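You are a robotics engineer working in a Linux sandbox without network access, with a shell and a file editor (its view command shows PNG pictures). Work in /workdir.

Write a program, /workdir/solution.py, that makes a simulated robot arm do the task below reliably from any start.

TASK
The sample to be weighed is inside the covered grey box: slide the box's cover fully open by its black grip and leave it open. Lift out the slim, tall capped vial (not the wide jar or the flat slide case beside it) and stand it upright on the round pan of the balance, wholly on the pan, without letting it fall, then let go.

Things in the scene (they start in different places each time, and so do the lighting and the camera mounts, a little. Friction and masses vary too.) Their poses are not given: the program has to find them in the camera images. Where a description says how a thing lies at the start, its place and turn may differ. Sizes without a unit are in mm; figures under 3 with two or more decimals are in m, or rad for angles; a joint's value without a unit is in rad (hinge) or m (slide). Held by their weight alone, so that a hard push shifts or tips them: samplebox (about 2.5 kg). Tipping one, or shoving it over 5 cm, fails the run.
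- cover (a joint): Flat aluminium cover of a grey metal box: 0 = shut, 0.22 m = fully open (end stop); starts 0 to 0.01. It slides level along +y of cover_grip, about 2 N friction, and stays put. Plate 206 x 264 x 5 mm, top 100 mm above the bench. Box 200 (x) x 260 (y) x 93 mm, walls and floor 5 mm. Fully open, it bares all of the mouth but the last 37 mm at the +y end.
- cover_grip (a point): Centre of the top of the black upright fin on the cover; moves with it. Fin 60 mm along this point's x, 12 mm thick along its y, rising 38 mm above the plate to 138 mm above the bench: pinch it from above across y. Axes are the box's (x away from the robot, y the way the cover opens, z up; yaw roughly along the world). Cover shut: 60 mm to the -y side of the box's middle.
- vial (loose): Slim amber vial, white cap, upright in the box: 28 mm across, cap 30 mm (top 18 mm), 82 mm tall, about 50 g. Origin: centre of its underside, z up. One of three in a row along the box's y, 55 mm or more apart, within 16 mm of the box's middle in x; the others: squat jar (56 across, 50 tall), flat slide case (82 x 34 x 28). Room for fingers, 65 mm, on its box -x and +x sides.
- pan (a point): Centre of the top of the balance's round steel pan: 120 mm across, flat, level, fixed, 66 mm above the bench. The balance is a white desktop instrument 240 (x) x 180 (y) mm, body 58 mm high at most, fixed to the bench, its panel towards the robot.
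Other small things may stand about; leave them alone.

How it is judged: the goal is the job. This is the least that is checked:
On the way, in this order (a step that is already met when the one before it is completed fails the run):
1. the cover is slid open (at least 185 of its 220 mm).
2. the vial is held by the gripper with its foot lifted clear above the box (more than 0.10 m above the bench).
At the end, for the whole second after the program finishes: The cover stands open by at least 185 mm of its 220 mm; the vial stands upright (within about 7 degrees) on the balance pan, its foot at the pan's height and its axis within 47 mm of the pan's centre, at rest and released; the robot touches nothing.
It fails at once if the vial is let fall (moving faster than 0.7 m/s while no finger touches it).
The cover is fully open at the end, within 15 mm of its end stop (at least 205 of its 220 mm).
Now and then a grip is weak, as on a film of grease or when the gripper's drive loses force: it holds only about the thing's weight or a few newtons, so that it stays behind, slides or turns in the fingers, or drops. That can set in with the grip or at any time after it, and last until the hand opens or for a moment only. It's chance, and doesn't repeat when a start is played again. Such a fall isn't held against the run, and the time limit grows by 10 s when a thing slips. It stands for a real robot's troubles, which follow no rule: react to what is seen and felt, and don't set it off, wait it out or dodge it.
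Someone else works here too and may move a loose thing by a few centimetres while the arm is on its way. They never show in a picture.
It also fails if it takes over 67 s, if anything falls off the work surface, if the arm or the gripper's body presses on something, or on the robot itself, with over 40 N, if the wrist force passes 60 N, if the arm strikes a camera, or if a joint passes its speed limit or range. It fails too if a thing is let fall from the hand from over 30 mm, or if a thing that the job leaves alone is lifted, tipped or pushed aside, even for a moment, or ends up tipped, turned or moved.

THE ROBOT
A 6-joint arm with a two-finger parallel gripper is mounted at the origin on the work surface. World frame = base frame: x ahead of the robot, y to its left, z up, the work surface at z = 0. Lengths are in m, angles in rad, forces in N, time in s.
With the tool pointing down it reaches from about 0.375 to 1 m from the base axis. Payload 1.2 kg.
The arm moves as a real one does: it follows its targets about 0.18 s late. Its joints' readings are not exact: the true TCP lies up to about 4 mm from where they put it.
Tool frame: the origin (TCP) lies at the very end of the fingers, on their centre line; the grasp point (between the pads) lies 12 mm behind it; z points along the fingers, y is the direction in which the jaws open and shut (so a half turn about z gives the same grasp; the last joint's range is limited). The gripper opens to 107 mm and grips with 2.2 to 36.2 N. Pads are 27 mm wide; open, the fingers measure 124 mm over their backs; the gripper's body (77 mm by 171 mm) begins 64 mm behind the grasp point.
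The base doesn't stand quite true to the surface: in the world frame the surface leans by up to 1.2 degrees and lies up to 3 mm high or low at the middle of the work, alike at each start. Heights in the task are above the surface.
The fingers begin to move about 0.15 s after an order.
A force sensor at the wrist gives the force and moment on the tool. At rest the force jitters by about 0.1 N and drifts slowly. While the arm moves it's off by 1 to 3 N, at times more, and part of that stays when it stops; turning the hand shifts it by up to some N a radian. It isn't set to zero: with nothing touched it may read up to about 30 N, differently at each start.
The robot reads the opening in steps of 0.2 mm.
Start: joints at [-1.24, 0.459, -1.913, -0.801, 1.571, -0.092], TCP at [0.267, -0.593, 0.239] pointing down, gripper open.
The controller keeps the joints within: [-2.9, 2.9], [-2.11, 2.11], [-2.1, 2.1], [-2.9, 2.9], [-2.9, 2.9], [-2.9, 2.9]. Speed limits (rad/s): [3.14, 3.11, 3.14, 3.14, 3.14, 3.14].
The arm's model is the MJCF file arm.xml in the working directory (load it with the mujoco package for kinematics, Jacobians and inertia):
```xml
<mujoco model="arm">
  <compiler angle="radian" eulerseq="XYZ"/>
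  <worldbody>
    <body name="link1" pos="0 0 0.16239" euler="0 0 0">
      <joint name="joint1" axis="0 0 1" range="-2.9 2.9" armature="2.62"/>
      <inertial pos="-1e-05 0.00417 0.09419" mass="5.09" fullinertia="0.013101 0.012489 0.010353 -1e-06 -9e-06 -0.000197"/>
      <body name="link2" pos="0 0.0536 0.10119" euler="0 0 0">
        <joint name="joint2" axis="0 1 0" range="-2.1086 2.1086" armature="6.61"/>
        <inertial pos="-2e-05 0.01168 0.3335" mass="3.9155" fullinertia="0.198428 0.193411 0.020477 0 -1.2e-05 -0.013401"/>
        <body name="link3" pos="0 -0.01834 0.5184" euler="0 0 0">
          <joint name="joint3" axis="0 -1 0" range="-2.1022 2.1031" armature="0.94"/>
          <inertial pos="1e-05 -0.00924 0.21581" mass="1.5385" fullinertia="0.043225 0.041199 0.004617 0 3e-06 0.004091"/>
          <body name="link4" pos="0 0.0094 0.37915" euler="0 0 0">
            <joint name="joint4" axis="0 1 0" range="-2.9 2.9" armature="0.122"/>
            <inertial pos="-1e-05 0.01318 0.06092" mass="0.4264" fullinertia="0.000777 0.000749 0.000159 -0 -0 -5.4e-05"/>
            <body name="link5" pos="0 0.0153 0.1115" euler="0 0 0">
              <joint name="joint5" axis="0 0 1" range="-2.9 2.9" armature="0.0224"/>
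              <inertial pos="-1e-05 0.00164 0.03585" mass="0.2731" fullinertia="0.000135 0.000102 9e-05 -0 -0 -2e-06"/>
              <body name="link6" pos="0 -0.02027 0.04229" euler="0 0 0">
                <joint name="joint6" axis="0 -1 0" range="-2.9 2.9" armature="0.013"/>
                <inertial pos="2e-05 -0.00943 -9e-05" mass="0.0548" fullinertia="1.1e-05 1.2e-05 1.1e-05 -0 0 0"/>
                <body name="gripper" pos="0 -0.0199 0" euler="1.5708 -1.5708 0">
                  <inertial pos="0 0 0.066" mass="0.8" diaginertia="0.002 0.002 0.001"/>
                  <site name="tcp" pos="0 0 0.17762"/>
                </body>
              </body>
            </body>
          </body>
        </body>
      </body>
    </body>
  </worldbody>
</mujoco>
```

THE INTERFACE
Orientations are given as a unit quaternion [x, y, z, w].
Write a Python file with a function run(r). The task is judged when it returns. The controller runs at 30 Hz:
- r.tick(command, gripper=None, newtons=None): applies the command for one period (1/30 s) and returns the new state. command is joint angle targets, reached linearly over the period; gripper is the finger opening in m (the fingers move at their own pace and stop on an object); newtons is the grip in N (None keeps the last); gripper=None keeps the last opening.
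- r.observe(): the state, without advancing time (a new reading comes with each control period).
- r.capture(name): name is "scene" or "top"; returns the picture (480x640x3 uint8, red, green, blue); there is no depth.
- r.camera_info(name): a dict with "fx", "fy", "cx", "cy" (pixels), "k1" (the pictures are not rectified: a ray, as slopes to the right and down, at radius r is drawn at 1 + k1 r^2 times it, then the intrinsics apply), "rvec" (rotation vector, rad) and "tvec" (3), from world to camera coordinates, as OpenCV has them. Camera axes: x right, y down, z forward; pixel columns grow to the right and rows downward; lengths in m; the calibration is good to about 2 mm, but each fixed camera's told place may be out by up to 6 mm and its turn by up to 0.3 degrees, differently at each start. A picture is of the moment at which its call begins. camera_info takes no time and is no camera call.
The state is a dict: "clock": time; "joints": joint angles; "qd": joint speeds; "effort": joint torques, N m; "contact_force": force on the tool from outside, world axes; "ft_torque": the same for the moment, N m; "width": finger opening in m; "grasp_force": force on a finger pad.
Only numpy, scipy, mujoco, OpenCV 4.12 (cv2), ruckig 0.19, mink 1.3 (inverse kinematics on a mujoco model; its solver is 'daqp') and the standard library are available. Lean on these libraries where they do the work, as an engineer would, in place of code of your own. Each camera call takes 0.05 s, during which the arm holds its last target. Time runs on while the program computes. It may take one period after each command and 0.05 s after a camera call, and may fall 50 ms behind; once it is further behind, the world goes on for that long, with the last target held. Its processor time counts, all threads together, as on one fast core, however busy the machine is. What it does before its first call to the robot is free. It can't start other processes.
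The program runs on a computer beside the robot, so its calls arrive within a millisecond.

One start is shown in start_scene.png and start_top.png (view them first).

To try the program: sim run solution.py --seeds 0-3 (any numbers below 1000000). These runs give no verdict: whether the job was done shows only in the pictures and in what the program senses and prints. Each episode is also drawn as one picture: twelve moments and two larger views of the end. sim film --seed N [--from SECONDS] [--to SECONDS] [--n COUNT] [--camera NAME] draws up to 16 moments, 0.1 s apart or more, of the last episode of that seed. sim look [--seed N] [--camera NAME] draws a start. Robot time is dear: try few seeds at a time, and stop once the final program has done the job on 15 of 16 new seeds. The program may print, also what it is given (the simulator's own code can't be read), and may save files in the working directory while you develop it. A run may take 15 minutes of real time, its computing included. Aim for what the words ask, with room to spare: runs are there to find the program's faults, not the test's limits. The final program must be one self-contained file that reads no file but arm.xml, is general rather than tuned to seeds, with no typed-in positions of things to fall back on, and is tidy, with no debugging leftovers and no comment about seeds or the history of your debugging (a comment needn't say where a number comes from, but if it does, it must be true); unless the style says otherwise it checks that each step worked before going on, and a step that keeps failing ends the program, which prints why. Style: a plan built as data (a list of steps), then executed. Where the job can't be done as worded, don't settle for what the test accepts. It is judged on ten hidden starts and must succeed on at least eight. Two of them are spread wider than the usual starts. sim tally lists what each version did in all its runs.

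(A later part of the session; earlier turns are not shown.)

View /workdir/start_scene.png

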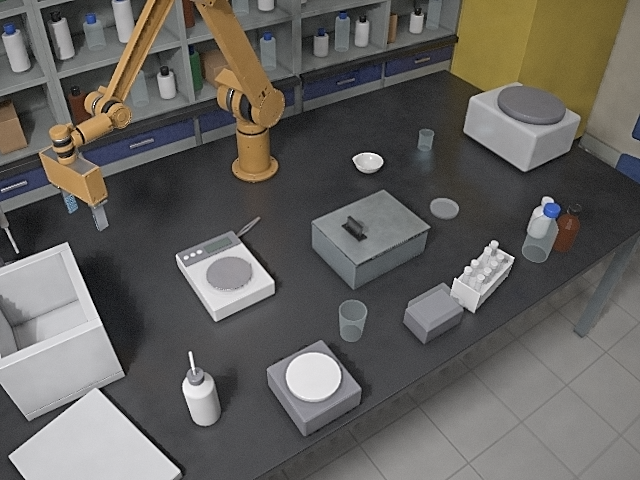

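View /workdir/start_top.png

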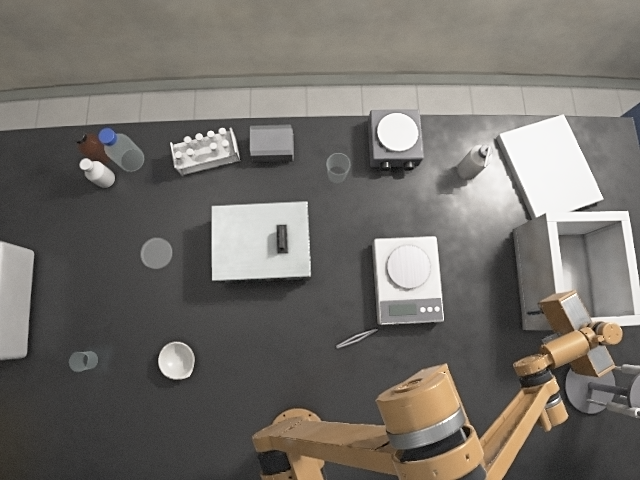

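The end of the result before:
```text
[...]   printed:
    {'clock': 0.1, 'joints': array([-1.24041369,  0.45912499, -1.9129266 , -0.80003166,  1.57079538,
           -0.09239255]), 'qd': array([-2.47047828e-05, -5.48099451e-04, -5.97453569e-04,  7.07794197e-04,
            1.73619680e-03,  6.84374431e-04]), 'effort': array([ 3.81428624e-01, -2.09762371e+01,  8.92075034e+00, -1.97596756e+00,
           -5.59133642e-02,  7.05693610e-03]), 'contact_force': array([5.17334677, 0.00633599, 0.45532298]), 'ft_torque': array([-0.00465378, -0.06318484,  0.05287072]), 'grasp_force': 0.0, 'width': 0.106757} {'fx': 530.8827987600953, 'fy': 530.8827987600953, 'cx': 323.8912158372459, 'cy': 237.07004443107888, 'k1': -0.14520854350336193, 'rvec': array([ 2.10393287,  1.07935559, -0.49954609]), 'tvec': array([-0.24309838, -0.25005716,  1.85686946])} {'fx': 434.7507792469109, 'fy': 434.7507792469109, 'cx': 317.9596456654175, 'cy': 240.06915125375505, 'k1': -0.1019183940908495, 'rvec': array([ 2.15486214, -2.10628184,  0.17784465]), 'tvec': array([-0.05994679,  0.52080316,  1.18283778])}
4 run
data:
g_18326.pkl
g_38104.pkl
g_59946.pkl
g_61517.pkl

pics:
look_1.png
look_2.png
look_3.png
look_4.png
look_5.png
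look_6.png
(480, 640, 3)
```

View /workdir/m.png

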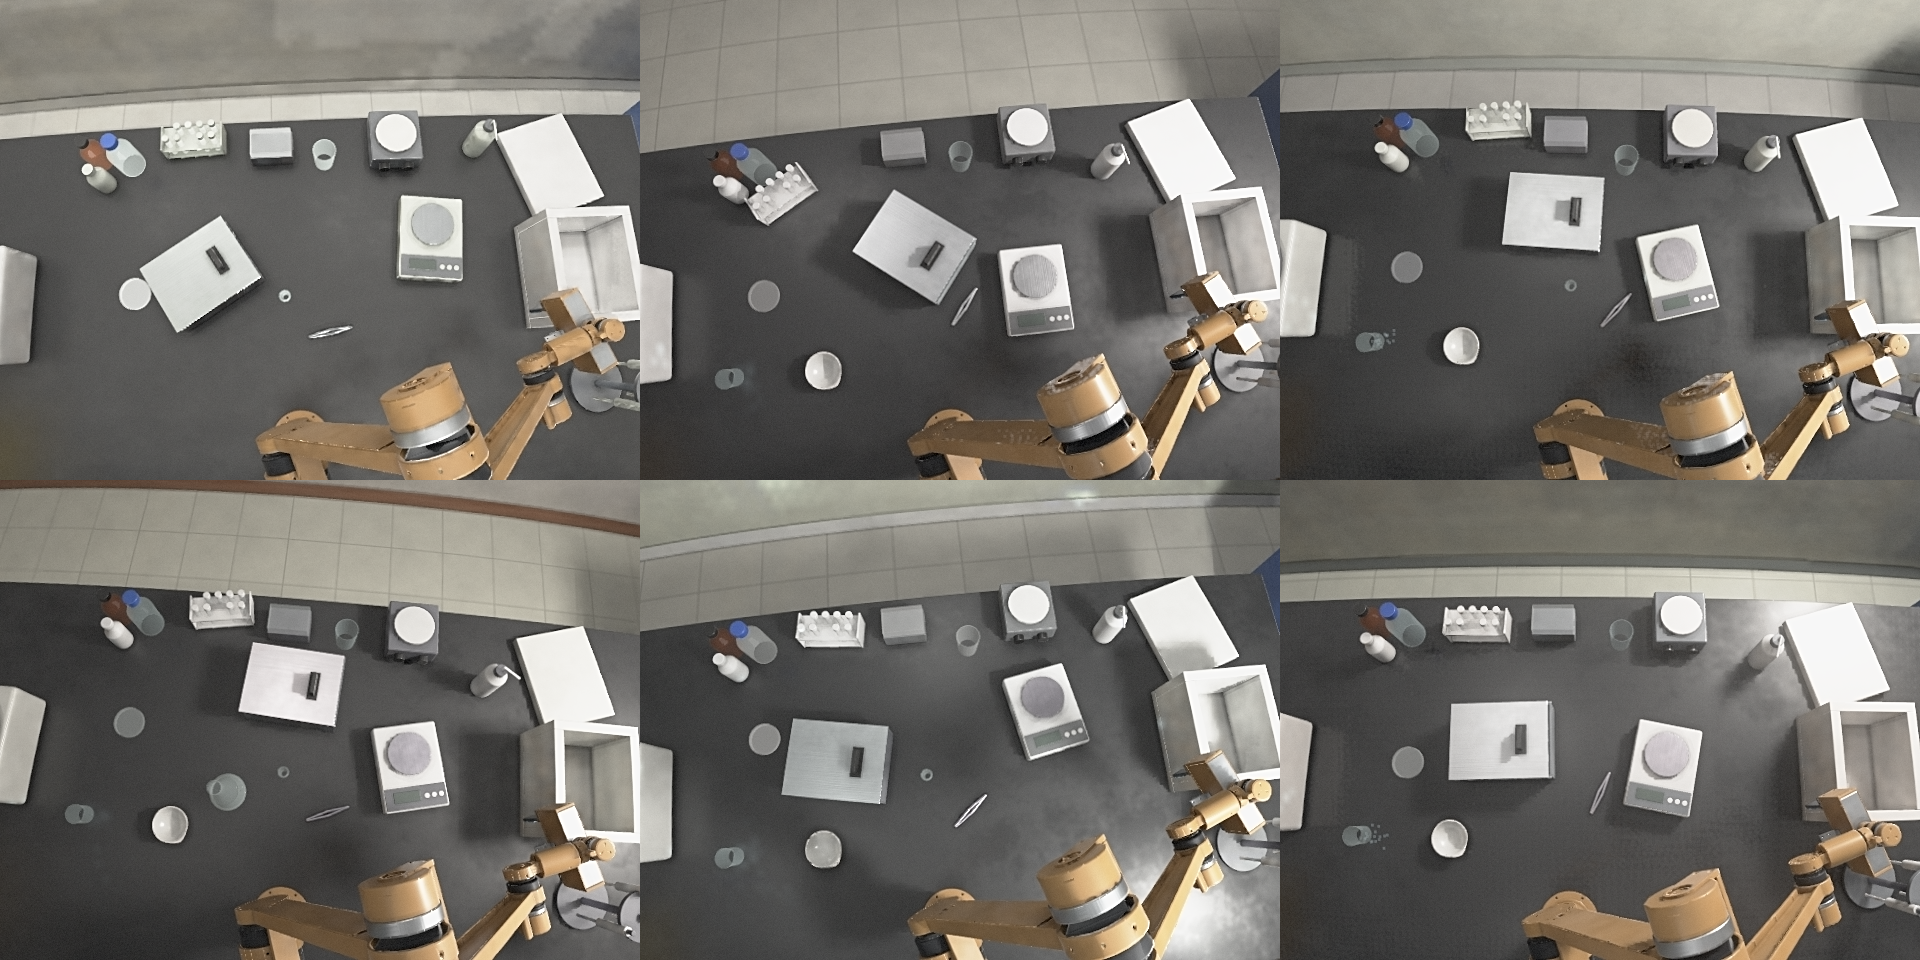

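```bash
cd /workdir; cat > v.py <<'E'
import pickle,glob,cv2,numpy as np
rows=[]
for f in ['61517','38104','18326','59946']:
    d=pickle.load(open(f'data/g_{f}.pkl','rb'));row=[]
    for n in('top','scene'):
        im,c=d[n];R=cv2.Rodrigues(c['rvec'])[0];print(n,-R.T@c['tvec'])
        X,Y=np.meshgrid(np.arange(.85,.3,-.00125),np.arange(.55,-.55,-.00125),indexing='ij')
        P=np.stack([X,Y,0*X+.06],-1)@R.T+c['tvec'];u=P[...,:2]/P[...,2:];u*=1+c['k1']*(u**2).sum(-1,keepdims=True)
        u=(u*c['fx']+[c['cx'],c['cy']]).astype('f4');row.append(cv2.remap(im,u,None,cv2.INTER_CUBIC))
    rows.append(np.hstack(row))
cv2.imwrite('m.png',np.vstack(rows)[...,::-1])
E
python v.py
```

View /workdir/m.png

```text
top [ 0.30663551 -0.06593279  1.22679518]
scene [ 1.39160588 -0.6639829   1.07548444]
top [ 0.28949828 -0.05526437  1.24810804]
scene [ 1.39373178 -0.68557019  1.03716434]
top [ 0.30101769 -0.03828567  1.25314093]
scene [ 1.41066334 -0.6578912   1.06089206]
top [ 0.31406194 -0.05508014  1.25390033]
scene [ 1.40991008 -0.67332597  1.06225012]
```

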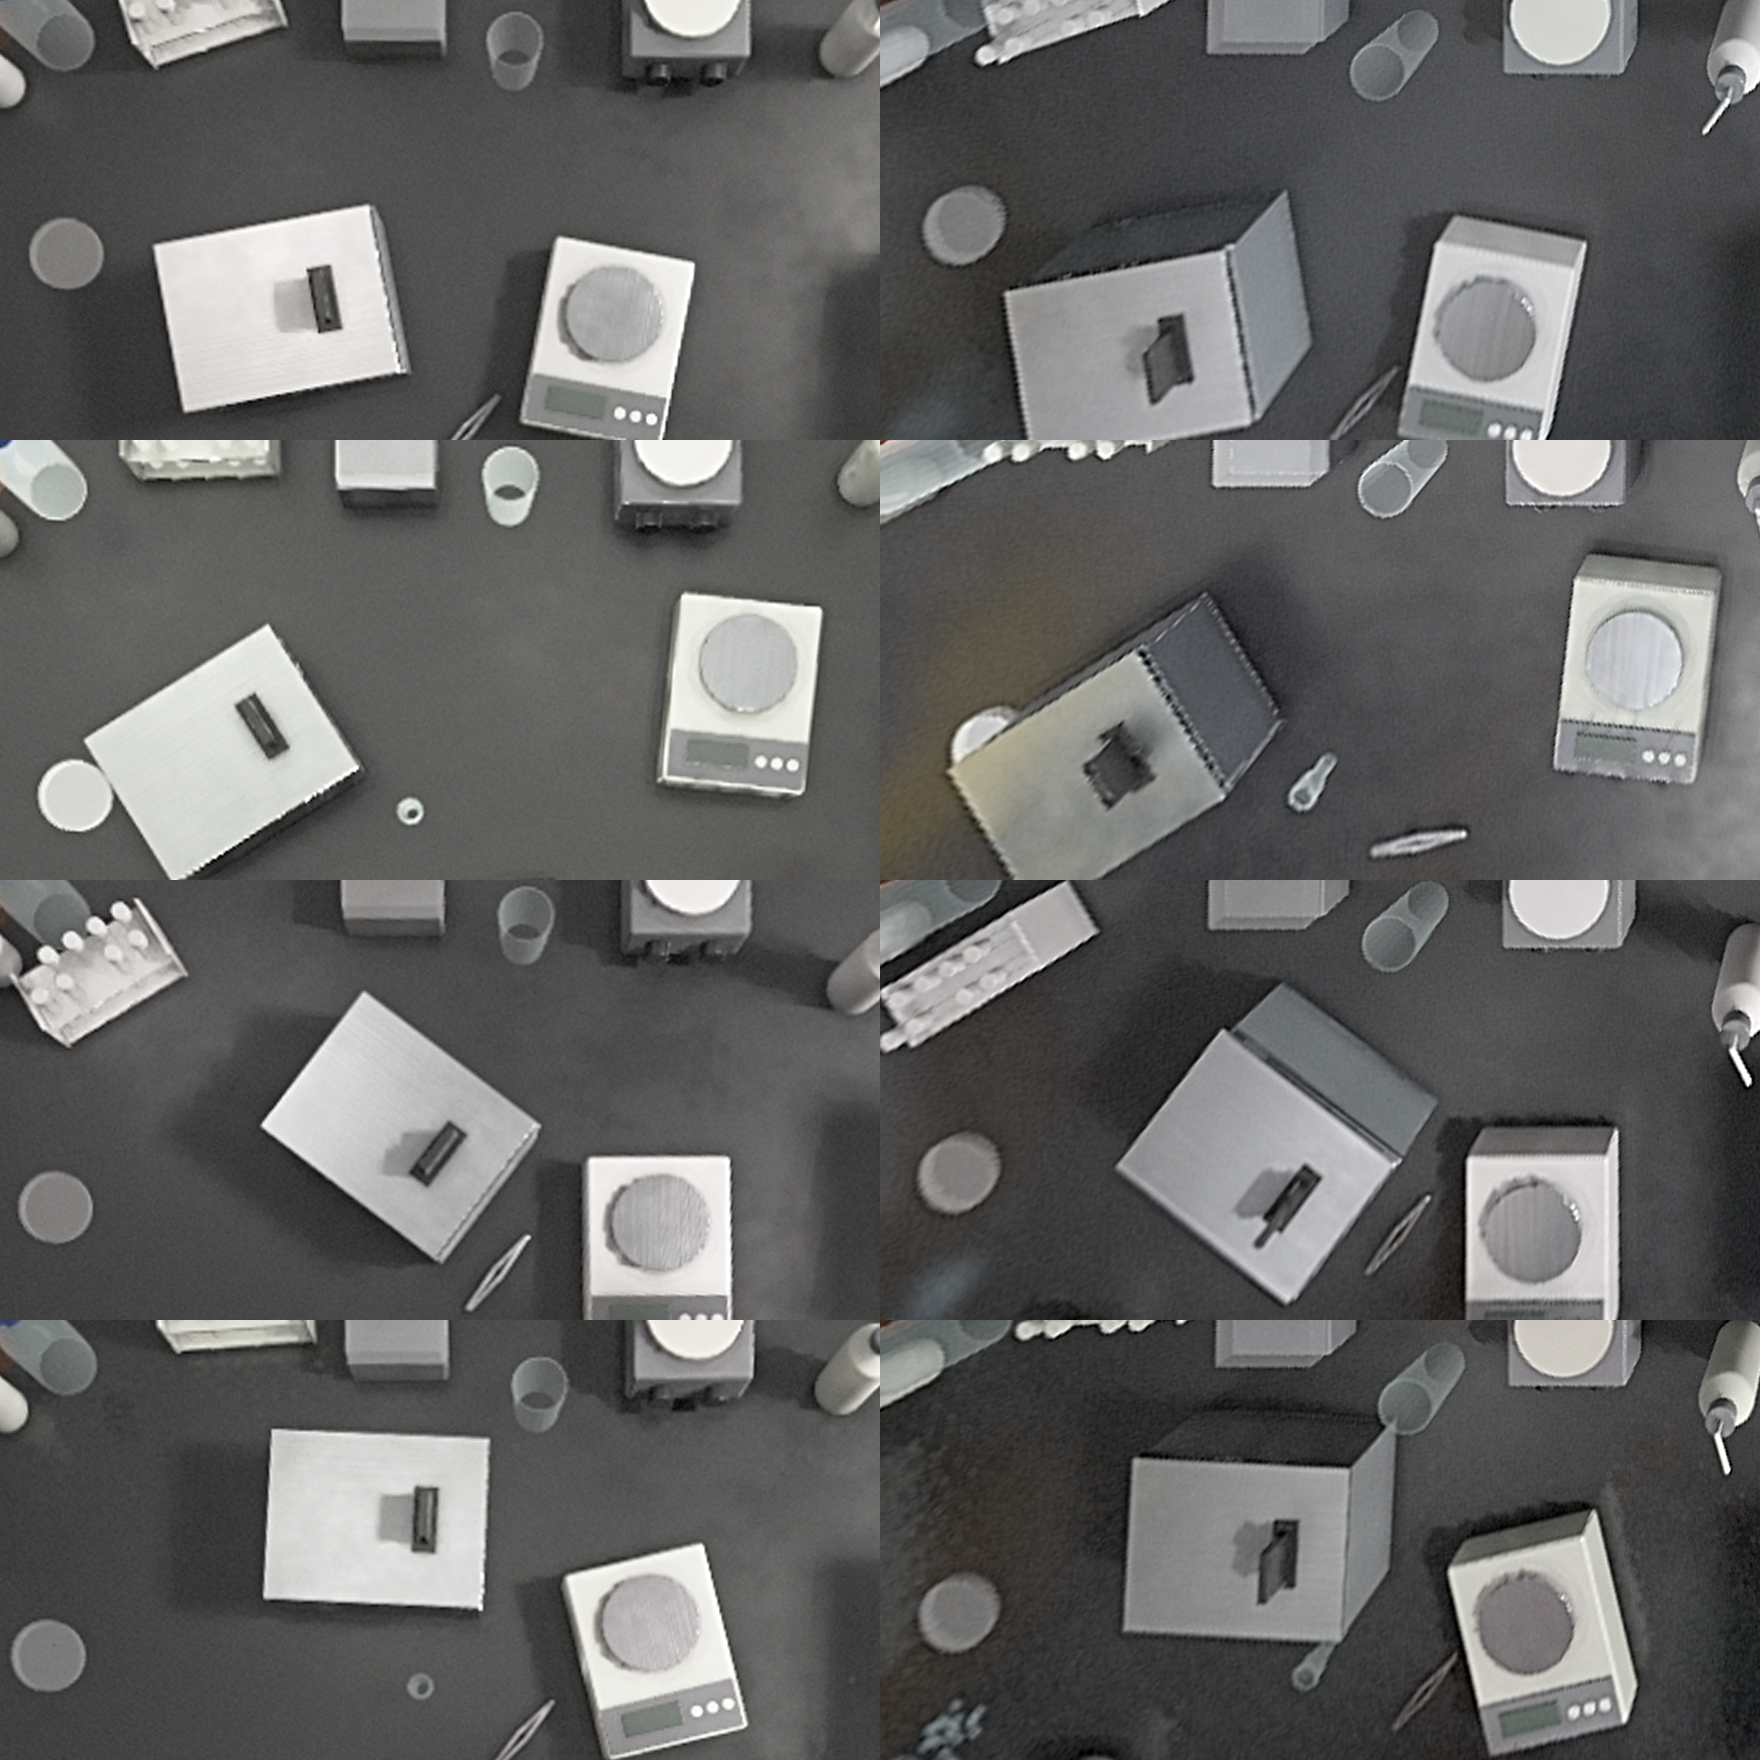

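```bash
cd /workdir; cat > base.py <<'E'
"""Open the sample box, lift out the vial and stand it on the pan of the balance."""
from dataclasses import dataclass

import cv2
import mink
import mujoco
import numpy as np
from ruckig import InputParameter, Ruckig, Synchronization, Trajectory
from scipy.optimize import least_squares
from scipy.spatial.transform import Rotation

cv2.setNumThreads(1)

DT = 1 / 30
UP = np.array([0.0, 0.0, 1.0])

# The things, in m.
COVER_SIZE = (0.206, 0.264)
COVER_TOP = 0.100
COVER_TRAVEL = 0.220
FIN_OFFSET = -0.060
FIN_FOOT = (0.076, 0.026)
FIN_RISE = 0.038
FIN_THICKNESS = 0.012
PAN_RADIUS = 0.060
PAN_TOP = 0.066
DECK_SIZE = (0.178, 0.180)  # the white top of the balance, centred on the pan


class StepFailed(Exception):
    """A step did not have the effect it should have had."""


def turn(yaw):
    return Rotation.from_euler("z", yaw).as_matrix()


# ---------------------------------------------------------------- vision

class View:
    """One picture with its camera's calibration."""

    def __init__(self, image, info, shift=np.zeros(3)):
        self.image = image.astype(np.float32)
        self.grey = cv2.cvtColor(self.image, cv2.COLOR_RGB2GRAY)
        self.K = np.array([[info["fx"], 0, info["cx"]], [0, info["fy"], info["cy"]], [0, 0, 1]])
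        self.distortion = np.array([info["k1"], 0, 0, 0])
        self.rvec = np.asarray(info["rvec"], float)
        self.R = cv2.Rodrigues(self.rvec)[0]
        self.tvec = np.asarray(info["tvec"], float) - self.R @ shift
        self.centre = -self.R.T @ self.tvec

    def project(self, points):
        points = np.asarray(points, float)
        pixels = cv2.projectPoints(points.reshape(-1, 3), self.rvec, self.tvec, self.K, self.distortion)[0]
        return pixels.reshape(points.shape[:-1] + (2,))

    def plan(self, picture, corner, shape, step):
        """Resample onto a level plane: cell (i, j) lies at corner + step * (i, j, 0)."""
        H = np.column_stack([self.R[:, 1] * step, self.R[:, 0] * step, self.R @ corner + self.tvec])
        maps = cv2.initUndistortRectifyMap(self.K, self.distortion, np.linalg.inv(H), np.eye(3),
                                           (shape[1], shape[0]), cv2.CV_32FC1)
        return cv2.remap(picture, *maps, cv2.INTER_LINEAR, borderMode=cv2.BORDER_REPLICATE)


def rectangle(size, centre_y=0.0, bright=True):
    """Outline as rows of (point, normal); normals point to the brighter side."""
    rows = []
    for axis in (0, 1):
        for side in (-1, 1):
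            reach = size[1 - axis] / 2 - 0.006
            for along in np.linspace(-reach, reach, int(reach / 0.002)):
                row = np.zeros((2, 3))
                row[0, axis], row[0, 1 - axis] = side * size[axis] / 2, along
                row[0, 1] += centre_y
                row[1, axis] = -side if bright else side
                rows.append(row)
    return np.array(rows)


def circle(radius, count, bright=True):
    angles = np.linspace(0, 2 * np.pi, count, endpoint=False)
    out = np.column_stack([np.cos(angles), np.sin(angles), np.zeros(count)])
    return np.stack([radius * out, -out if bright else out], axis=1)


def search_outline(view, outline, height):
    """Best place and yaw of an outline over the whole work area, and its score (at most 1)."""
    step, half = 0.004, 45
    corner = np.array([0.15, -0.75, height])
    plan = view.plan(np.log(view.grey + 10), corner, (225, 400), step)
    plan = cv2.GaussianBlur(plan, (0, 0), 1.0)
    slope = np.dstack(np.gradient(plan))
    slope /= np.linalg.norm(slope, axis=2, keepdims=True) + 0.03
    best = (-1.0, None, None)
    for yaw in np.radians(np.arange(-66, 67, 3)):
        turned = outline @ turn(yaw).T
        cells = np.rint(turned[:, 0, :2] / step).astype(int) + half
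        kernel = np.zeros((2 * half + 1, 2 * half + 1, 2), np.float32)
        np.add.at(kernel, tuple(cells.T), turned[:, 1, :2] / len(outline))
        scores = sum(cv2.filter2D(slope[..., k], -1, kernel[..., k], borderType=cv2.BORDER_CONSTANT)
                     for k in (0, 1))
        _, score, _, (j, i) = cv2.minMaxLoc(scores)
        if score > best[0]:
            best = (score, corner + step * np.array([i, j, 0]), yaw)
    return best


def fit_outline(view, outline, place, yaw, reaches=(0.008, 0.005)):
    """Snap a level outline onto the picture's edges: place, yaw and the share of it that fits."""
    place = np.array(place)
    for reach in reaches:
        points, normals = (outline @ turn(yaw).T).transpose(1, 0, 2)
        offsets = np.arange(-reach, reach, 0.0005)
        probes = (place + points)[:, None] + offsets[None, :, None] * normals[:, None]
        profiles = cv2.remap(view.grey, view.project(probes).astype(np.float32), None, cv2.INTER_CUBIC)
        rise = np.gradient(cv2.GaussianBlur(profiles, (13, 1), 2.5), axis=1)
        found = offsets[rise.argmax(axis=1)]
        A = np.column_stack([normals[:, :2], np.cross(points, normals)[:, 2]])
        fit = least_squares(lambda d: A @ d - found, np.zeros(3), jac=lambda d: A.copy(),
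                            loss="soft_l1", f_scale=0.0007)
        place[:2] += fit.x[:2]
        yaw += fit.x[2]
    return place, yaw, np.mean((np.abs(fit.fun) < 0.0025) & (rise.max(axis=1) > 0.7))


PLATE = rectangle(COVER_SIZE)
COVER = np.concatenate([PLATE] + 2 * [rectangle(FIN_FOOT, FIN_OFFSET, bright=False)])
BALANCE = np.concatenate([rectangle(DECK_SIZE), circle(PAN_RADIUS, 100, bright=False)])


# ---------------------------------------------------------------- arm

def pointing_down(jaw_yaw):
    """Tool orientation whose jaws open along the level direction jaw_yaw."""
    jaws = turn(jaw_yaw)[:, 0]
    return np.column_stack([np.cross(jaws, -UP), jaws, -UP])


def profile(start, goal, speed, acceleration):
    """Jerk-limited straight motion, one sample per control period."""
    n = len(start)
    request = InputParameter(n)
    request.current_position, request.target_position = list(start), list(goal)
    request.max_velocity = list(np.broadcast_to(speed, n))
    request.max_acceleration = list(np.broadcast_to(acceleration, n))
    request.max_jerk = list(8 * np.broadcast_to(acceleration, n))
    request.synchronization = Synchronization.Phase
    path = Trajectory(n)
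    Ruckig(n).calculate(request, path)
    return [np.array(path.at_time(min(t, path.duration))[0])
            for t in np.arange(DT, path.duration + DT, DT)]


class Arm:
    def __init__(self, robot):
        self.robot = robot
        model = mujoco.MjModel.from_xml_path("arm.xml")
        self.kinematics = mink.Configuration(model)
        self.task = mink.FrameTask("tcp", "site", position_cost=1.0, orientation_cost=0.3)
        self.limits = [mink.ConfigurationLimit(model, min_distance_from_limits=0.015)]
        self.state = robot.observe()
        self.target = np.array(self.state["joints"])

    def pose(self, joints):
        self.kinematics.update(joints)
        frame = self.kinematics.get_transform_frame_to_world("tcp", "site")
        return frame.translation().copy(), frame.rotation().as_matrix()

    @property
    def tcp(self):
        return self.pose(self.state["joints"])[0]

    def solve(self, place, rotation, guess):
        self.kinematics.update(guess)
        self.task.set_target(mink.SE3.from_rotation_and_translation(mink.SO3.from_matrix(rotation), place))
        for _ in range(60):
            change = mink.solve_ik(self.kinematics, [self.task], 1.0, "daqp", damping=1e-6, limits=self.limits)
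            size = np.abs(change).max()
            self.kinematics.integrate_inplace(change, 0.3 / max(size, 0.3))
            if size < 1e-4:
                break
        error = self.task.compute_error(self.kinematics)
        if np.linalg.norm(error[:3]) > 0.003 or np.linalg.norm(error[3:]) > 0.1:
            raise StepFailed(f"the arm cannot reach {np.round(place, 3)}")
        return self.kinematics.q.copy()

    def tick(self, joints=None, **gripper):
        if joints is not None:
            self.target = joints
        self.state = self.robot.tick(self.target, **gripper)

    def wait(self, seconds):
        for _ in range(round(seconds / DT)):
            self.tick()

    def swing(self, place, rotation):
        for joints in profile(self.target, self.solve(place, rotation, self.target), 1.3, 2.5):
            self.tick(joints)

    def line(self, place, speed=0.25, until=None):
        start, rotation = self.pose(self.target)
        length = np.linalg.norm(place - start)
        for (s,) in profile([0], [length], speed, 0.8):
            self.tick(self.solve(start + (place - start) * s / length, rotation, self.target))
            if until and until():
                return True
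        return False
E
cat > t1.py <<'E'
from base import *
import pickle,glob,time
for f in sorted(glob.glob('data/g_*.pkl')):
    d=pickle.load(open(f,'rb'));T=View(*d['top']);S=View(*d['scene'])
    for o,o2,h in((COVER,PLATE,.1),(BALANCE,BALANCE,.062)):
        t=time.process_time();s,p,y=search_outline(T,o,h);a=fit_outline(T,o2,p,y);b=fit_outline(S,o2,a[0],a[1],(.02,.01,.005))
        s2,p2,_=search_outline(S,o,h)
        print(round(s,2),a[0].round(4),round(a[1],3),round(a[2],2),'|',round(s2,2),(p2-a[0]).round(3),(b[0]-a[0]).round(4),round(b[1]-a[1],3),round(b[2],2),round(time.process_time()-t,2))
E
python t1.py
cat > rec.py <<'E'

_run = run
def run(r):
    import pickle, traceback
    class W:
        def __init__(s): s.log=[]; s.im=[]
        def tick(s,c,**k):
            st=r.tick(c,**k); s.log.append((np.array(c),k,st)); return st
        def observe(s): return r.observe()
        def camera_info(s,n): return r.camera_info(n)
        def capture(s,n):
            st=r.observe(); im=r.capture(n); s.im.append((n,im,r.camera_info(n),st)); return im
    w=W()
    try: _run(w)
    except Exception: traceback.print_exc(); print(traceback.format_exc())
    finally:
        k=int(abs(r.camera_info('top')['tvec'][0])*1e6); print('log',k)
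        pickle.dump((w.log,w.im),open('data/r_%d.pkl'%k,'wb'))
E
cat > e1.py <<'E'

def run(r):
    a=Arm(r)
    look=lambda:[View(r.capture(n),r.camera_info(n)) for n in('top','scene')]
    T,S=look()
    s,p,y=search_outline(T,COVER,.1);p,y,_=fit_outline(T,PLATE,p,y)
    B=turn(y);fin=p+B[:,1]*FIN_OFFSET
    def best(p,yaw):
        c=[]
        for k in(0,np.pi):
            try:
                g=a.target.copy();g[0]=np.arctan2(p[1],p[0])
                q=a.solve(p,pointing_down(yaw+k),g);c.append((abs(q[5]),k))
            except StepFailed: pass
        return pointing_down(yaw+min(c)[1])
    a.tick(gripper=.06,newtons=25)
    a.line(a.tcp+UP*.08)
    a.swing(fin+UP*.15,best(fin+UP*.15,y+np.pi/2))
    a.line(fin+UP*.02);a.wait(.4);look()
    f0=a.state['contact_force']
    print(a.line(fin-UP*.02,.015,lambda:a.state['contact_force'][2]-f0[2]>3),a.tcp,a.state['clock'])
    z=a.tcp;a.tick(a.state['joints']);a.line(z+UP*.012);a.tick(gripper=0);a.wait(1);look()
    print(a.state['width'],a.state['grasp_force'])
    a.line(z+UP*.012+B[:,1]*.19,.12);a.wait(.3)
    f0=a.state['contact_force']
    print(a.line(z+UP*.012+B[:,1]*.24,.02,lambda:(a.state['contact_force']-f0)@B[:,1]<-5),a.tcp,a.state['clock'])
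    a.tick(a.state['joints']);a.wait(.3);look()
    a.tick(gripper=.06);a.wait(.6);a.line(a.tcp+UP*.08);a.wait(.3);look()
    a.swing(p+UP*.09,best(p+UP*.09,y));a.line(p+UP*.02);a.wait(.4);look()
E
cat base.py e1.py rec.py > dev.py; sim run dev.py --seeds 0-3
```

```text
0.86 [0.5368 0.0492 0.1   ] -0.652 1.0 | 0.88 [-0.007  0.005  0.   ] [-0.0074  0.0029  0.    ] -0.005 0.81 0.7
0.78 [ 0.4196 -0.2725  0.062 ] -0.001 0.77 | 0.62 [-0.002 -0.001  0.   ] [-0.0018  0.0006  0.    ] 0.004 0.83 0.63
0.88 [0.4525 0.2633 0.1   ] 0.559 0.99 | 0.78 [ 0.005 -0.009  0.   ] [ 0.0084 -0.0107  0.    ] 0.007 0.85 0.66
0.73 [ 0.569  -0.3813  0.062 ] -0.102 0.69 | 0.63 [ 0.017 -0.017  0.   ] [ 0.0147 -0.0169  0.    ] -0.008 0.81 0.65
0.89 [0.5926 0.0751 0.1   ] -0.044 1.0 | 0.8 [ 0.005 -0.001  0.   ] [ 0.0043 -0.0014  0.    ] -0.004 0.99 0.67
0.74 [ 0.4692 -0.2609  0.062 ] 0.24 0.72 | 0.7 [ 0.005 -0.001  0.   ] [ 0.0076 -0.0028  0.    ] -0.006 0.76 0.67
0.89 [0.4595 0.1962 0.1   ] 0.186 1.0 | 0.84 [-0.018  0.01   0.   ] [-0.0174  0.0087  0.    ] -0.012 0.55 0.67
0.76 [ 0.4554 -0.215   0.062 ] -0.189 0.8 | 0.63 [-0.013  0.001  0.   ] [-0.0101 -0.0004  0.    ] -0.008 0.65 0.67
seed 0: ran (2.56 s, 0.33 s of it while the program computed)
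  peaks (forces smoothed over 0.04 s; joint_speed as a share of its limit): {'wrist_N': 0.7, 'joint_speed': 0.15}
  printed:
    Traceback (most recent call last):
      File "/workdir/dev.py", line 251, in run
        try: _run(w)
             ~~~~^^^
      File "/workdir/dev.py", line 226, in run
        a.swing(fin+UP*.15,best(fin+UP*.15,y+np.pi/2))
                           ~~~~^^^^^^^^^^^^^^^^^^^^^^
      File "/workdir/dev.py", line 223, in best
        return pointing_down(yaw+min(c)[1])
                                 ~~~^^^
    ValueError: min() iterable argument is empty
    Traceback (most recent call last):
      File "/workdir/dev.py", line 251, in run
        try: _run(w)
             ~~~~^^^
      File "/workdir/dev.py", line 226, in run
        a.swing(fin+UP*.15,best(fin+UP*.15,y+np.pi/2))
                           ~~~~^^^^^^^^^^^^^^^^^^^^^^
      File "/workdir/dev.py", line 223, in best
        return pointing_down(yaw+min(c)[1])
                                 ~~~^^^
    ValueError: min() iterable argument is empty
    
    log 61517
seed 1: ran (2.57 s, 0.33 s of it while the program computed)
  peaks (forces smoothed over 0.04 s; joint_speed as a share of its limit): {'wrist_N': 0.69, 'joint_speed': 0.15}
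  printed:
    Traceback (most recent call last):
      File "/workdir/dev.py", line 251, in run
        try: _run(w)
             ~~~~^^^
      File "/workdir/dev.py", line 226, in run
        a.swing(fin+UP*.15,best(fin+UP*.15,y+np.pi/2))
                           ~~~~^^^^^^^^^^^^^^^^^^^^^^
      File "/workdir/dev.py", line 223, in best
        return pointing_down(yaw+min(c)[1])
                                 ~~~^^^
    ValueError: min() iterable argument is empty
    Traceback (most recent call last):
      File "/workdir/dev.py", line 251, in run
        try: _run(w)
             ~~~~^^^
      File "/workdir/dev.py", line 226, in run
        a.swing(fin+UP*.15,best(fin+UP*.15,y+np.pi/2))
                           ~~~~^^^^^^^^^^^^^^^^^^^^^^
      File "/workdir/dev.py", line 223, in best
        return pointing_down(yaw+min(c)[1])
                                 ~~~^^^
    ValueError: min() iterable argument is empty
    
    log 38104
seed 2: ran (2.55 s, 0.32 s of it while the program computed)
  peaks (forces smoothed over 0.04 s; joint_speed as a share of its limit): {'wrist_N': 0.7, 'joint_speed': 0.15}
  printed:
    Traceback (most recent call last):
      File "/workdir/dev.py", line 251, in run
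        try: _run(w)
             ~~~~^^^
      File "/workdir/dev.py", line 226, in run
        a.swing(fin+UP*.15,best(fin+UP*.15,y+np.pi/2))
                           ~~~~^^^^^^^^^^^^^^^^^^^^^^
      File "/workdir/dev.py", line 223, in best
        return pointing_down(yaw+min(c)[1])
                                 ~~~^^^
    ValueError: min() iterable argument is empty
    Traceback (most recent call last):
      File "/workdir/dev.py", line 251, in run
        try: _run(w)
             ~~~~^^^
      File "/workdir/dev.py", line 226, in run
        a.swing(fin+UP*.15,best(fin+UP*.15,y+np.pi/2))
                           ~~~~^^^^^^^^^^^^^^^^^^^^^^
      File "/workdir/dev.py", line 223, in best
        return pointing_down(yaw+min(c)[1])
                                 ~~~^^^
    ValueError: min() iterable argument is empty
    
    log 18326
seed 3: ran (4.48 s, 0.32 s of it while the program computed)
  peaks (forces smoothed over 0.04 s; joint_speed as a share of its limit): {'wrist_N': 1.4, 'joint_speed': 0.41}
  printed:
    Traceback (most recent call last):
      File "/workdir/dev.py", line 251, in run
        try: _run(w)
             ~~~~^^^
      File "/workdir/dev.py", line 227, in run
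        a.line(fin+UP*.02);a.wait(.4);look()
        ~~~~~~^^^^^^^^^^^^
      File "/workdir/dev.py", line 205, in line
        self.tick(self.solve(start + (place - start) * s / length, rotation, self.target))
                  ~~~~~~~~~~^^^^^^^^^^^^^^^^^^^^^^^^^^^^^^^^^^^^^^^^^^^^^^^^^^^^^^^^^^^^^
      File "/workdir/dev.py", line 185, in solve
        raise StepFailed(f"the arm cannot reach {np.round(place, 3)}")
    program.StepFailed: the arm cannot reach [0.59  0.015 0.205]
    Traceback (most recent call last):
      File "/workdir/dev.py", line 251, in run
        try: _run(w)
             ~~~~^^^
      File "/workdir/dev.py", line 227, in run
        a.line(fin+UP*.02);a.wait(.4);look()
        ~~~~~~^^^^^^^^^^^^
      File "/workdir/dev.py", line 205, in line
        self.tick(self.solve(start + (place - start) * s / length, rotation, self.target))
                  ~~~~~~~~~~^^^^^^^^^^^^^^^^^^^^^^^^^^^^^^^^^^^^^^^^^^^^^^^^^^^^^^^^^^^^^
      File "/workdir/dev.py", line 185, in solve
        raise StepFailed(f"the arm cannot reach {np.round(place, 3)}")
    program.StepFailed: the arm cannot reach [0.59  0.015 0.205]
    
    log 59946
seed 0 drawn, picture: /workdir/pics/film_8_0.png
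seed 1 drawn, picture: /workdir/pics/film_8_1.png
seed 2 drawn, picture: /workdir/pics/film_8_2.png
seed 3 drawn, picture: /workdir/pics/film_8_3.png
4 run
```

```bash
cd /workdir; time (for s in $(seq 7 50); do sim look --seed $s --camera top >/dev/null; done)
cat > t2.py <<'E'
from base import *
import pickle,glob,time
c=pickle.load(open('data/g_61517.pkl','rb'))['top'][1]
for i in range(1,51):
    T=View(cv2.imread(f'pics/look_{i}.png')[...,::-1],c);out=[i]
    for o,o2,h in((COVER,PLATE,.1),(BALANCE,BALANCE,.062)):
        s,p,y=search_outline(T,o,h);a=fit_outline(T,o2,p,y)
        out+=['|',round(s,2),a[0][:2].round(2),'r=%.2f'%np.hypot(*p[:2]),round(a[1],2),round(a[2],2)]
    print(*out)
E
python t2.py; sim film --seed 3 --from 4 --to 4.4 --n 1
```

View /workdir/pics/film_8_3.png

```text
1 | 0.84 [0.45 0.24] r=0.51 0.57 0.68 | 0.72 [ 0.58 -0.39] r=0.69 -0.09 0.59
2 | 0.84 [0.52 0.04] r=0.53 -0.58 0.69 | 0.78 [ 0.44 -0.28] r=0.51 0.09 0.73
3 | 0.89 [0.62 0.04] r=0.62 -0.09 0.99 | 0.74 [ 0.48 -0.28] r=0.55 0.19 0.78
4 | 0.88 [ 0.64 -0.01] r=0.64 -0.19 0.62 | 0.76 [ 0.44 -0.31] r=0.54 0.1 0.7
5 | 0.88 [0.43 0.25] r=0.50 -0.11 0.98 | 0.81 [ 0.6  -0.31] r=0.67 0.27 0.7
6 | 0.87 [0.49 0.19] r=0.52 0.01 1.0 | 0.69 [ 0.44 -0.25] r=0.51 -0.22 0.74
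7 | 0.87 [0.6  0.23] r=0.64 -0.24 1.0 | 0.64 [ 0.48 -0.45] r=0.66 -0.38 0.47
8 | 0.9 [0.5  0.13] r=0.52 0.09 1.0 | 0.75 [ 0.56 -0.23] r=0.61 0.01 0.7
9 | 0.87 [0.59 0.05] r=0.59 -0.21 0.85 | 0.73 [ 0.58 -0.22] r=0.62 0.16 0.76
10 | 0.88 [0.62 0.07] r=0.63 -0.17 0.94 | 0.76 [ 0.42 -0.3 ] r=0.51 0.1 0.69
11 | 0.86 [0.52 0.15] r=0.54 -0.59 0.41 | 0.69 [ 0.45 -0.22] r=0.49 -0.22 0.62
12 | 0.91 [0.56 0.18] r=0.59 -0.08 1.0 | 0.69 [ 0.62 -0.36] r=0.72 0.3 0.57
13 | 0.88 [0.55 0.09] r=0.56 -0.19 0.93 | 0.73 [ 0.61 -0.38] r=0.71 0.13 0.65
14 | 0.87 [0.68 0.1 ] r=0.69 -0.28 1.0 | 0.74 [ 0.52 -0.4 ] r=0.66 0.14 0.62
15 | 0.84 [0.48 0.21] r=0.52 -0.16 0.86 | 0.59 [ 0.56 -0.31] r=0.63 0.15 0.58
16 | 0.89 [0.52 0.  ] r=0.52 0.02 0.73 | 0.62 [ 0.54 -0.33] r=0.63 -0.22 0.63
17 | 0.89 [0.5  0.04] r=0.50 -0.06 1.0 | 0.72 [ 0.49 -0.29] r=0.57 -0.07 0.75
18 | 0.87 [0.63 0.09] r=0.64 -0.47 0.79 | 0.81 [ 0.52 -0.36] r=0.63 0.02 0.67
19 | 0.87 [0.43 0.07] r=0.44 -0.11 1.0 | 0.73 [ 0.49 -0.27] r=0.55 0.14 0.73
20 | 0.88 [0.66 0.08] r=0.66 -0.18 0.89 | 0.59 [ 0.45 -0.38] r=0.59 -0.0 0.67
21 | 0.87 [0.6  0.11] r=0.62 -0.06 1.0 | 0.59 [ 0.48 -0.27] r=0.55 0.24 0.68
22 | 0.9 [0.54 0.02] r=0.54 0.02 1.0 | 0.67 [ 0.49 -0.25] r=0.55 -0.24 0.76
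23 | 0.89 [0.67 0.11] r=0.68 0.09 0.96 | 0.59 [ 0.59 -0.34] r=0.68 0.02 0.62
24 | 0.9 [0.49 0.06] r=0.49 -0.42 1.0 | 0.62 [ 0.4  -0.24] r=0.47 0.07 0.65
25 | 0.87 [ 0.49 -0.  ] r=0.49 -0.17 0.76 | 0.75 [ 0.45 -0.41] r=0.60 -0.18 0.62
26 | 0.88 [0.6  0.03] r=0.60 0.13 0.81 | 0.74 [ 0.56 -0.26] r=0.62 0.18 0.67
27 | 0.88 [ 0.5  -0.01] r=0.50 -0.2 0.92 | 0.61 [ 0.62 -0.35] r=0.71 0.16 0.61
28 | 0.87 [0.64 0.24] r=0.68 -0.12 0.86 | 0.68 [ 0.53 -0.24] r=0.57 -0.18 0.7
29 | 0.89 [0.51 0.1 ] r=0.52 -0.38 1.0 | 0.74 [ 0.58 -0.3 ] r=0.65 -0.09 0.69
30 | 0.86 [0.46 0.23] r=0.52 0.48 1.0 | 0.72 [ 0.62 -0.29] r=0.68 0.02 0.7
31 | 0.84 [0.49 0.12] r=0.50 -0.25 0.6 | 0.72 [ 0.47 -0.2 ] r=0.50 0.09 0.73
32 | 0.9 [0.64 0.1 ] r=0.65 0.2 1.0 | 0.62 [ 0.51 -0.21] r=0.55 0.2 0.7
33 | 0.87 [0.66 0.16] r=0.68 0.13 0.99 | 0.67 [ 0.47 -0.26] r=0.54 0.17 0.78
34 | 0.86 [0.39 0.22] r=0.45 0.34 0.6 | 0.69 [ 0.63 -0.3 ] r=0.69 -0.06 0.69
35 | 0.87 [0.61 0.04] r=0.62 -0.08 1.0 | 0.68 [ 0.45 -0.34] r=0.56 -0.22 0.67
36 | 0.85 [0.47 0.18] r=0.51 0.05 1.0 | 0.79 [ 0.57 -0.25] r=0.62 -0.1 0.69
37 | 0.9 [0.61 0.01] r=0.61 -0.29 1.0 | 0.82 [ 0.4  -0.28] r=0.48 0.07 0.76
38 | 0.87 [ 0.62 -0.02] r=0.62 -0.42 1.0 | 0.74 [ 0.42 -0.34] r=0.54 0.0 0.59
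39 | 0.86 [0.45 0.24] r=0.51 0.39 0.66 | 0.57 [ 0.53 -0.27] r=0.60 -0.06 0.66
40 | 0.87 [0.5  0.01] r=0.50 -0.44 0.79 | 0.61 [ 0.43 -0.45] r=0.62 -0.1 0.63
41 | 0.88 [0.57 0.14] r=0.58 0.38 1.0 | 0.57 [ 0.52 -0.35] r=0.63 0.01 0.56
42 | 0.87 [0.5  0.17] r=0.53 0.01 0.98 | 0.77 [ 0.52 -0.37] r=0.64 0.34 0.73
43 | 0.9 [ 0.51 -0.02] r=0.51 -0.19 0.98 | 0.72 [ 0.45 -0.31] r=0.55 0.18 0.78
44 | 0.89 [0.56 0.04] r=0.56 0.33 1.0 | 0.61 [ 0.53 -0.36] r=0.64 0.2 0.58
45 | 0.91 [0.64 0.06] r=0.65 -0.06 0.95 | 0.71 [ 0.51 -0.27] r=0.58 -0.26 0.73
46 | 0.88 [0.6  0.07] r=0.61 0.02 0.99 | 0.81 [ 0.49 -0.29] r=0.57 0.16 0.75
47 | 0.9 [0.47 0.23] r=0.52 -0.04 1.0 | 0.66 [ 0.49 -0.24] r=0.54 -0.22 0.78
48 | 0.87 [0.54 0.15] r=0.56 -0.2 1.0 | 0.78 [ 0.53 -0.22] r=0.57 0.02 0.76
49 | 0.86 [0.65 0.09] r=0.66 -0.39 0.93 | 0.74 [ 0.45 -0.25] r=0.51 -0.15 0.77
50 | 0.89 [0.5  0.15] r=0.52 0.15 0.94 | 0.64 [ 0.52 -0.29] r=0.59 -0.1 0.76
picture: /workdir/pics/part_0_3.png

real	2m4.902s
user	0m1.267s
sys	0m0.267s
```

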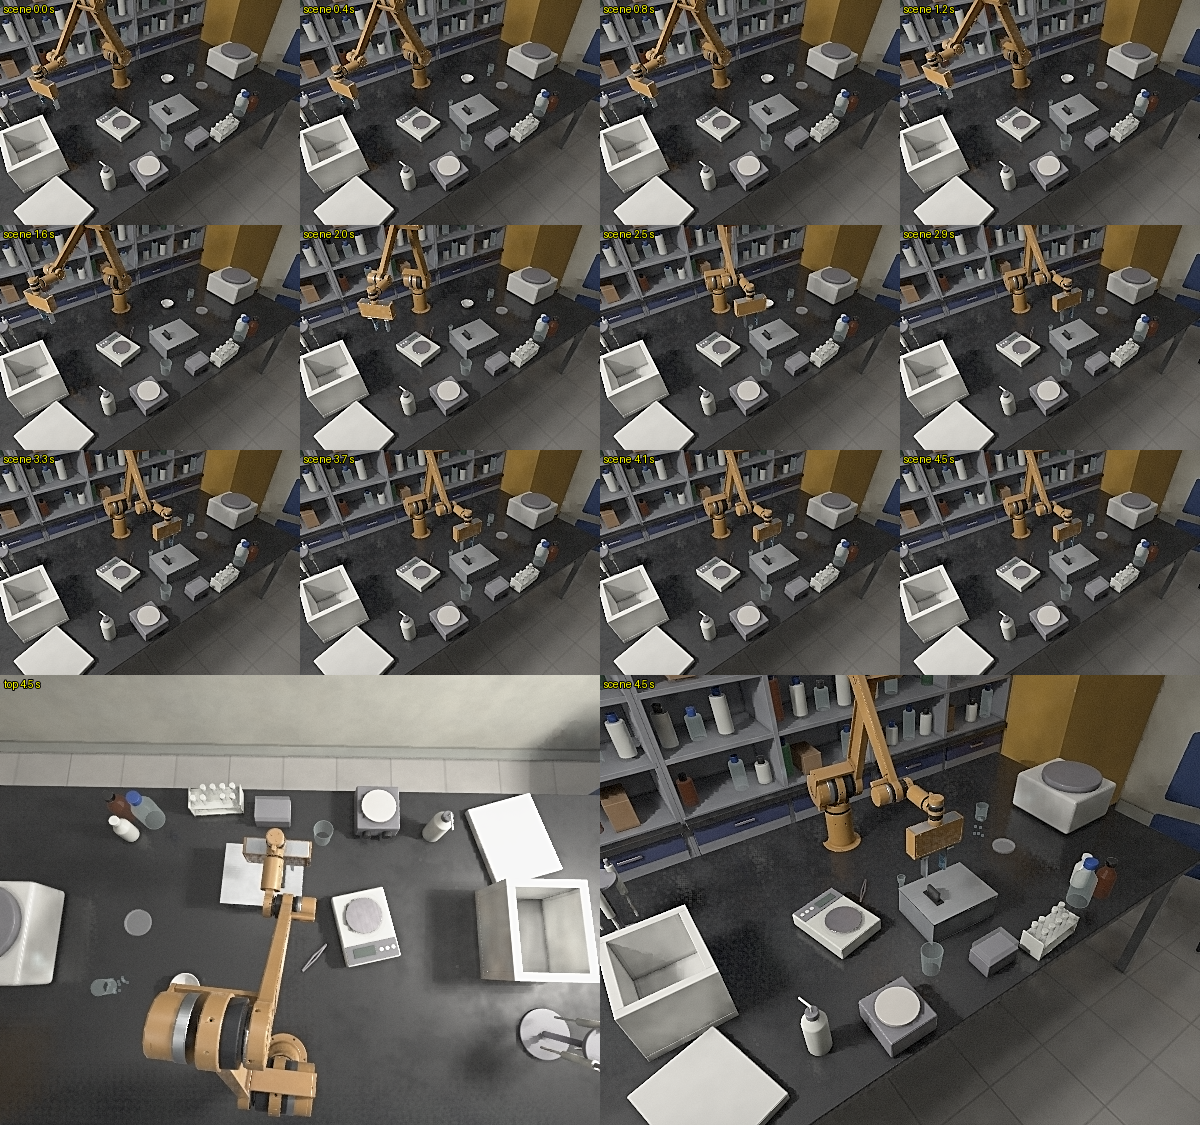

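```bash
cd /workdir; python - <<'E'
s=open('base.py').read()
s=s[:s.index('def pointing_down')]+'''def hand_rotation(jaw_yaw, lean=0.0):
    """Tool pointing down with its jaws along the level direction jaw_yaw, leant about that axis."""
    jaws = turn(jaw_yaw)[:, 0]
    return Rotation.from_rotvec(lean * jaws).as_matrix() @ np.column_stack([np.cross(jaws, -UP), jaws, -UP])


'''+s[s.index('def profile'):s.index('class Arm')]+'''# Joints 2 to 5 of the two ways to point the tool down, both with the hand high above the bench:
# the wrist folded under the forearm serves near places, stretched out it serves far ones.
POSTURES = {"folded": (0.40, -1.62, 2.69, -np.pi / 2), "stretched": (0.40, -1.62, -0.45, np.pi / 2)}
FOLD_LIMIT = 2.72  # joint 4; keeps the wrist off the forearm


class Arm:
    def __init__(self, robot):
        self.robot = robot
        model = mujoco.MjModel.from_xml_path("arm.xml")
        model.jnt_range[3] = -FOLD_LIMIT, FOLD_LIMIT
        self.kinematics = mink.Configuration(model)
        self.task = mink.FrameTask("tcp", "site", position_cost=1.0, orientation_cost=0.03)
        self.limits = [mink.ConfigurationLimit(model, min_distance_from_limits=0.02)]
        self.state = robot.observe()
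        self.target = np.array(self.state["joints"])

    def pose(self, joints):
        self.kinematics.update(joints)
        frame = self.kinematics.get_transform_frame_to_world("tcp", "site")
        return frame.translation().copy(), frame.rotation().as_matrix()

    @property
    def tcp(self):
        return self.pose(self.state["joints"])[0]

    @property
    def posture(self):
        return "folded" if self.target[4] < 0 else "stretched"

    def solve(self, place, rotation, guess, slack=0.35):
        """Joints for a tool pose, or None. At a joint limit the orientation gives, by up to slack."""
        self.kinematics.update(guess)
        self.task.set_target(mink.SE3.from_rotation_and_translation(mink.SO3.from_matrix(rotation), place))
        for _ in range(30):
            change = mink.solve_ik(self.kinematics, [self.task], 1.0, "daqp", damping=1e-7, limits=self.limits)
            size = np.abs(change).max()
            self.kinematics.integrate_inplace(change, 0.4 / max(size, 0.4))
            if size < 1e-4:
                break
        error = self.task.compute_error(self.kinematics)
        if np.linalg.norm(error[:3]) > 0.002 or np.linalg.norm(error[3:]) > slack:
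            return None
        return self.kinematics.q.copy()

    def reach(self, place, rotation, posture, slack=0.35):
        """Joints for a tool pose in the given posture, or None."""
        guess = np.array([np.arctan2(place[1], place[0]), *POSTURES[posture], 0.0])
        twist = self.pose(guess)[1].T @ rotation
        guess[5] = np.clip(np.arctan2(-twist[0, 1], twist[1, 1]), -2.8, 2.8)
        return self.solve(place, rotation, guess, slack)

    def tick(self, joints=None, **gripper):
        if joints is not None:
            self.target = joints
        self.state = self.robot.tick(self.target, **gripper)

    def wait(self, seconds):
        for _ in range(round(seconds / DT)):
            self.tick()

    def swing(self, place, rotation, posture):
        goal = self.reach(place, rotation, posture)
        if posture != self.posture:
            for q in (np.r_[self.target[0], POSTURES[self.posture], self.target[5]], np.r_[goal[0], POSTURES[posture], goal[5]]):
                for joints in profile(self.target, q, [1.2,1.2,1.2,2,2,2], [2.5,2.5,2.5,5,5,5]):
                    self.tick(joints)
        for joints in profile(self.target, goal, [1.2,1.2,1.2,2,2,2], [2.5,2.5,2.5,5,5,5]):
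            self.tick(joints)

    def line(self, place, speed=0.25, until=None):
        start = self.pose(self.target)[0]
        length = np.linalg.norm(place - start)
        for (s,) in profile([0], [length], speed, 0.8):
            self.tick(self.solve(start + (place - start) * s / length, self.rotation, self.target))
            if until and until():
                return True
        return False
'''
s=s.replace("        goal = self.reach(place, rotation, posture)\n","        goal = self.reach(place, rotation, posture)\n        self.rotation = rotation\n")
open('base.py','w').write(s)
e=open('e1.py').read()
e=e[:e.index('    def best')]+'''    def best(p,yaw):
        c=[(abs(q[5]),k) for k in(0,np.pi) for q in [a.reach(p,hand_rotation(yaw+k),'folded')] if q is not None]
        return hand_rotation(yaw+min(c)[1]),'folded'
'''+e[e.index('    a.tick(gripper=.06,n'):]
e=e.replace(',best(',',*best(').replace("    a.line(a.tcp+UP*.08)\n","").replace('UP*.15','UP*.08')
open('e1.py','w').write(e)
E
cat > t3.py <<'E'
exec(open('base.py').read()+open('e1.py').read())
import pickle,glob,time
class F:
    def __init__(s,f): s.d=pickle.load(open(f,'rb'));s.s=s.d['s'];s.q=[]
    def observe(s): return s.s
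    def tick(s,q,**k): s.s=dict(s.s,joints=q,clock=s.s['clock']+DT);s.q.append(q);return s.s
    def capture(s,n): return s.d[n][0]
    def camera_info(s,n): return s.d[n][1]
for f in glob.glob('data/g_*')[:2]:
    r=F(f);t=time.process_time();run(r);print(time.process_time()-t,np.abs(np.diff(r.q,axis=0)).max()*30);a=Arm(r)
    for q in r.q[:170:10]: print(q.round(2),a.pose(q)[0].round(3))
E
python t3.py
```

```text
False [0.47059927 0.13724706 0.08      ] 7.833333333333315
0.106757 0.0
False [0.42627219 0.37311802 0.092     ] 14.09999999999996
0.6907150740000001 2.000000000000006
[-1.24  0.46 -1.91 -0.8   1.57 -0.09] [ 0.267 -0.593  0.238]
[-1.24  0.44 -1.82 -0.69  1.57 -0.09] [ 0.273 -0.612  0.273]
[-1.24  0.4  -1.63 -0.46  1.57 -0.09] [ 0.283 -0.639  0.353]
[-1.23  0.4  -1.62 -0.42  1.54 -0.09] [ 0.283 -0.632  0.354]
[-1.03  0.4  -1.62  0.02  1.1  -0.08] [ 0.272 -0.527  0.334]
[-0.73  0.4  -1.62  0.69  0.43 -0.07] [ 0.299 -0.453  0.399]
[-0.43  0.4  -1.62  1.36 -0.24 -0.05] [ 0.442 -0.372  0.415]
[-0.14  0.4  -1.62  2.02 -0.9  -0.04] [ 0.514 -0.146  0.347]
[ 0.12  0.4  -1.62  2.59 -1.47 -0.03] [0.406 0.085 0.345]
[ 0.16  0.4  -1.62  2.69 -1.57 -0.02] [0.376 0.122 0.358]
[ 0.16  0.54 -1.58  2.59 -1.57 -0.02] [0.421 0.129 0.29 ]
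[ 0.16  0.74 -1.53  2.44 -1.57 -0.02] [0.469 0.137 0.186]
[ 0.16  0.75 -1.53  2.43 -1.57 -0.02] [0.471 0.137 0.175]
[ 0.16  0.82 -1.56  2.33 -1.57 -0.02] [0.471 0.137 0.127]
[ 0.16  0.83 -1.56  2.32 -1.57 -0.02] [0.471 0.137 0.12 ]
[ 0.16  0.83 -1.56  2.32 -1.57 -0.02] [0.471 0.137 0.12 ]
[ 0.16  0.83 -1.57  2.31 -1.57 -0.02] [0.471 0.137 0.115]
False [0.50034218 0.00147876 0.08      ] 7.833333333333315
0.106757 0.0
False [0.64603076 0.19216784 0.09198617] 14.09999999999996
0.746247839 2.000000000000006
[-1.24  0.46 -1.91 -0.8   1.57 -0.09] [ 0.267 -0.593  0.238]
[-1.24  0.44 -1.82 -0.69  1.57 -0.09] [ 0.273 -0.612  0.273]
[-1.24  0.4  -1.63 -0.46  1.57 -0.09] [ 0.283 -0.639  0.353]
[-1.23  0.4  -1.62 -0.42  1.54 -0.09] [ 0.281 -0.633  0.354]
[-1.07  0.4  -1.62  0.02  1.1   0.  ] [ 0.249 -0.538  0.334]
[-0.83  0.4  -1.62  0.69  0.43  0.14] [ 0.252 -0.481  0.399]
[-0.59  0.4  -1.62  1.36 -0.24  0.27] [ 0.377 -0.438  0.415]
[-0.36  0.4  -1.62  2.02 -0.9   0.4 ] [ 0.47  -0.254  0.347]
[-0.15  0.4  -1.62  2.59 -1.47  0.51] [ 0.414 -0.026  0.345]
[-0.12  0.4  -1.62  2.69 -1.57  0.54] [0.395 0.014 0.358]
[-0.12  0.54 -1.57  2.6  -1.57  0.54] [0.443 0.008 0.293]
[-0.12  0.75 -1.5   2.46 -1.57  0.54] [0.497 0.002 0.188]
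[-0.12  0.77 -1.5   2.44 -1.57  0.54] [0.5   0.001 0.175]
[-0.12  0.83 -1.53  2.35 -1.57  0.54] [0.5   0.001 0.127]
[-0.12  0.84 -1.53  2.34 -1.57  0.54] [0.5   0.001 0.12 ]
[-0.12  0.84 -1.53  2.34 -1.57  0.54] [0.5   0.001 0.12 ]
[-0.12  0.85 -1.53  2.33 -1.57  0.54] [0.5   0.001 0.115]
```

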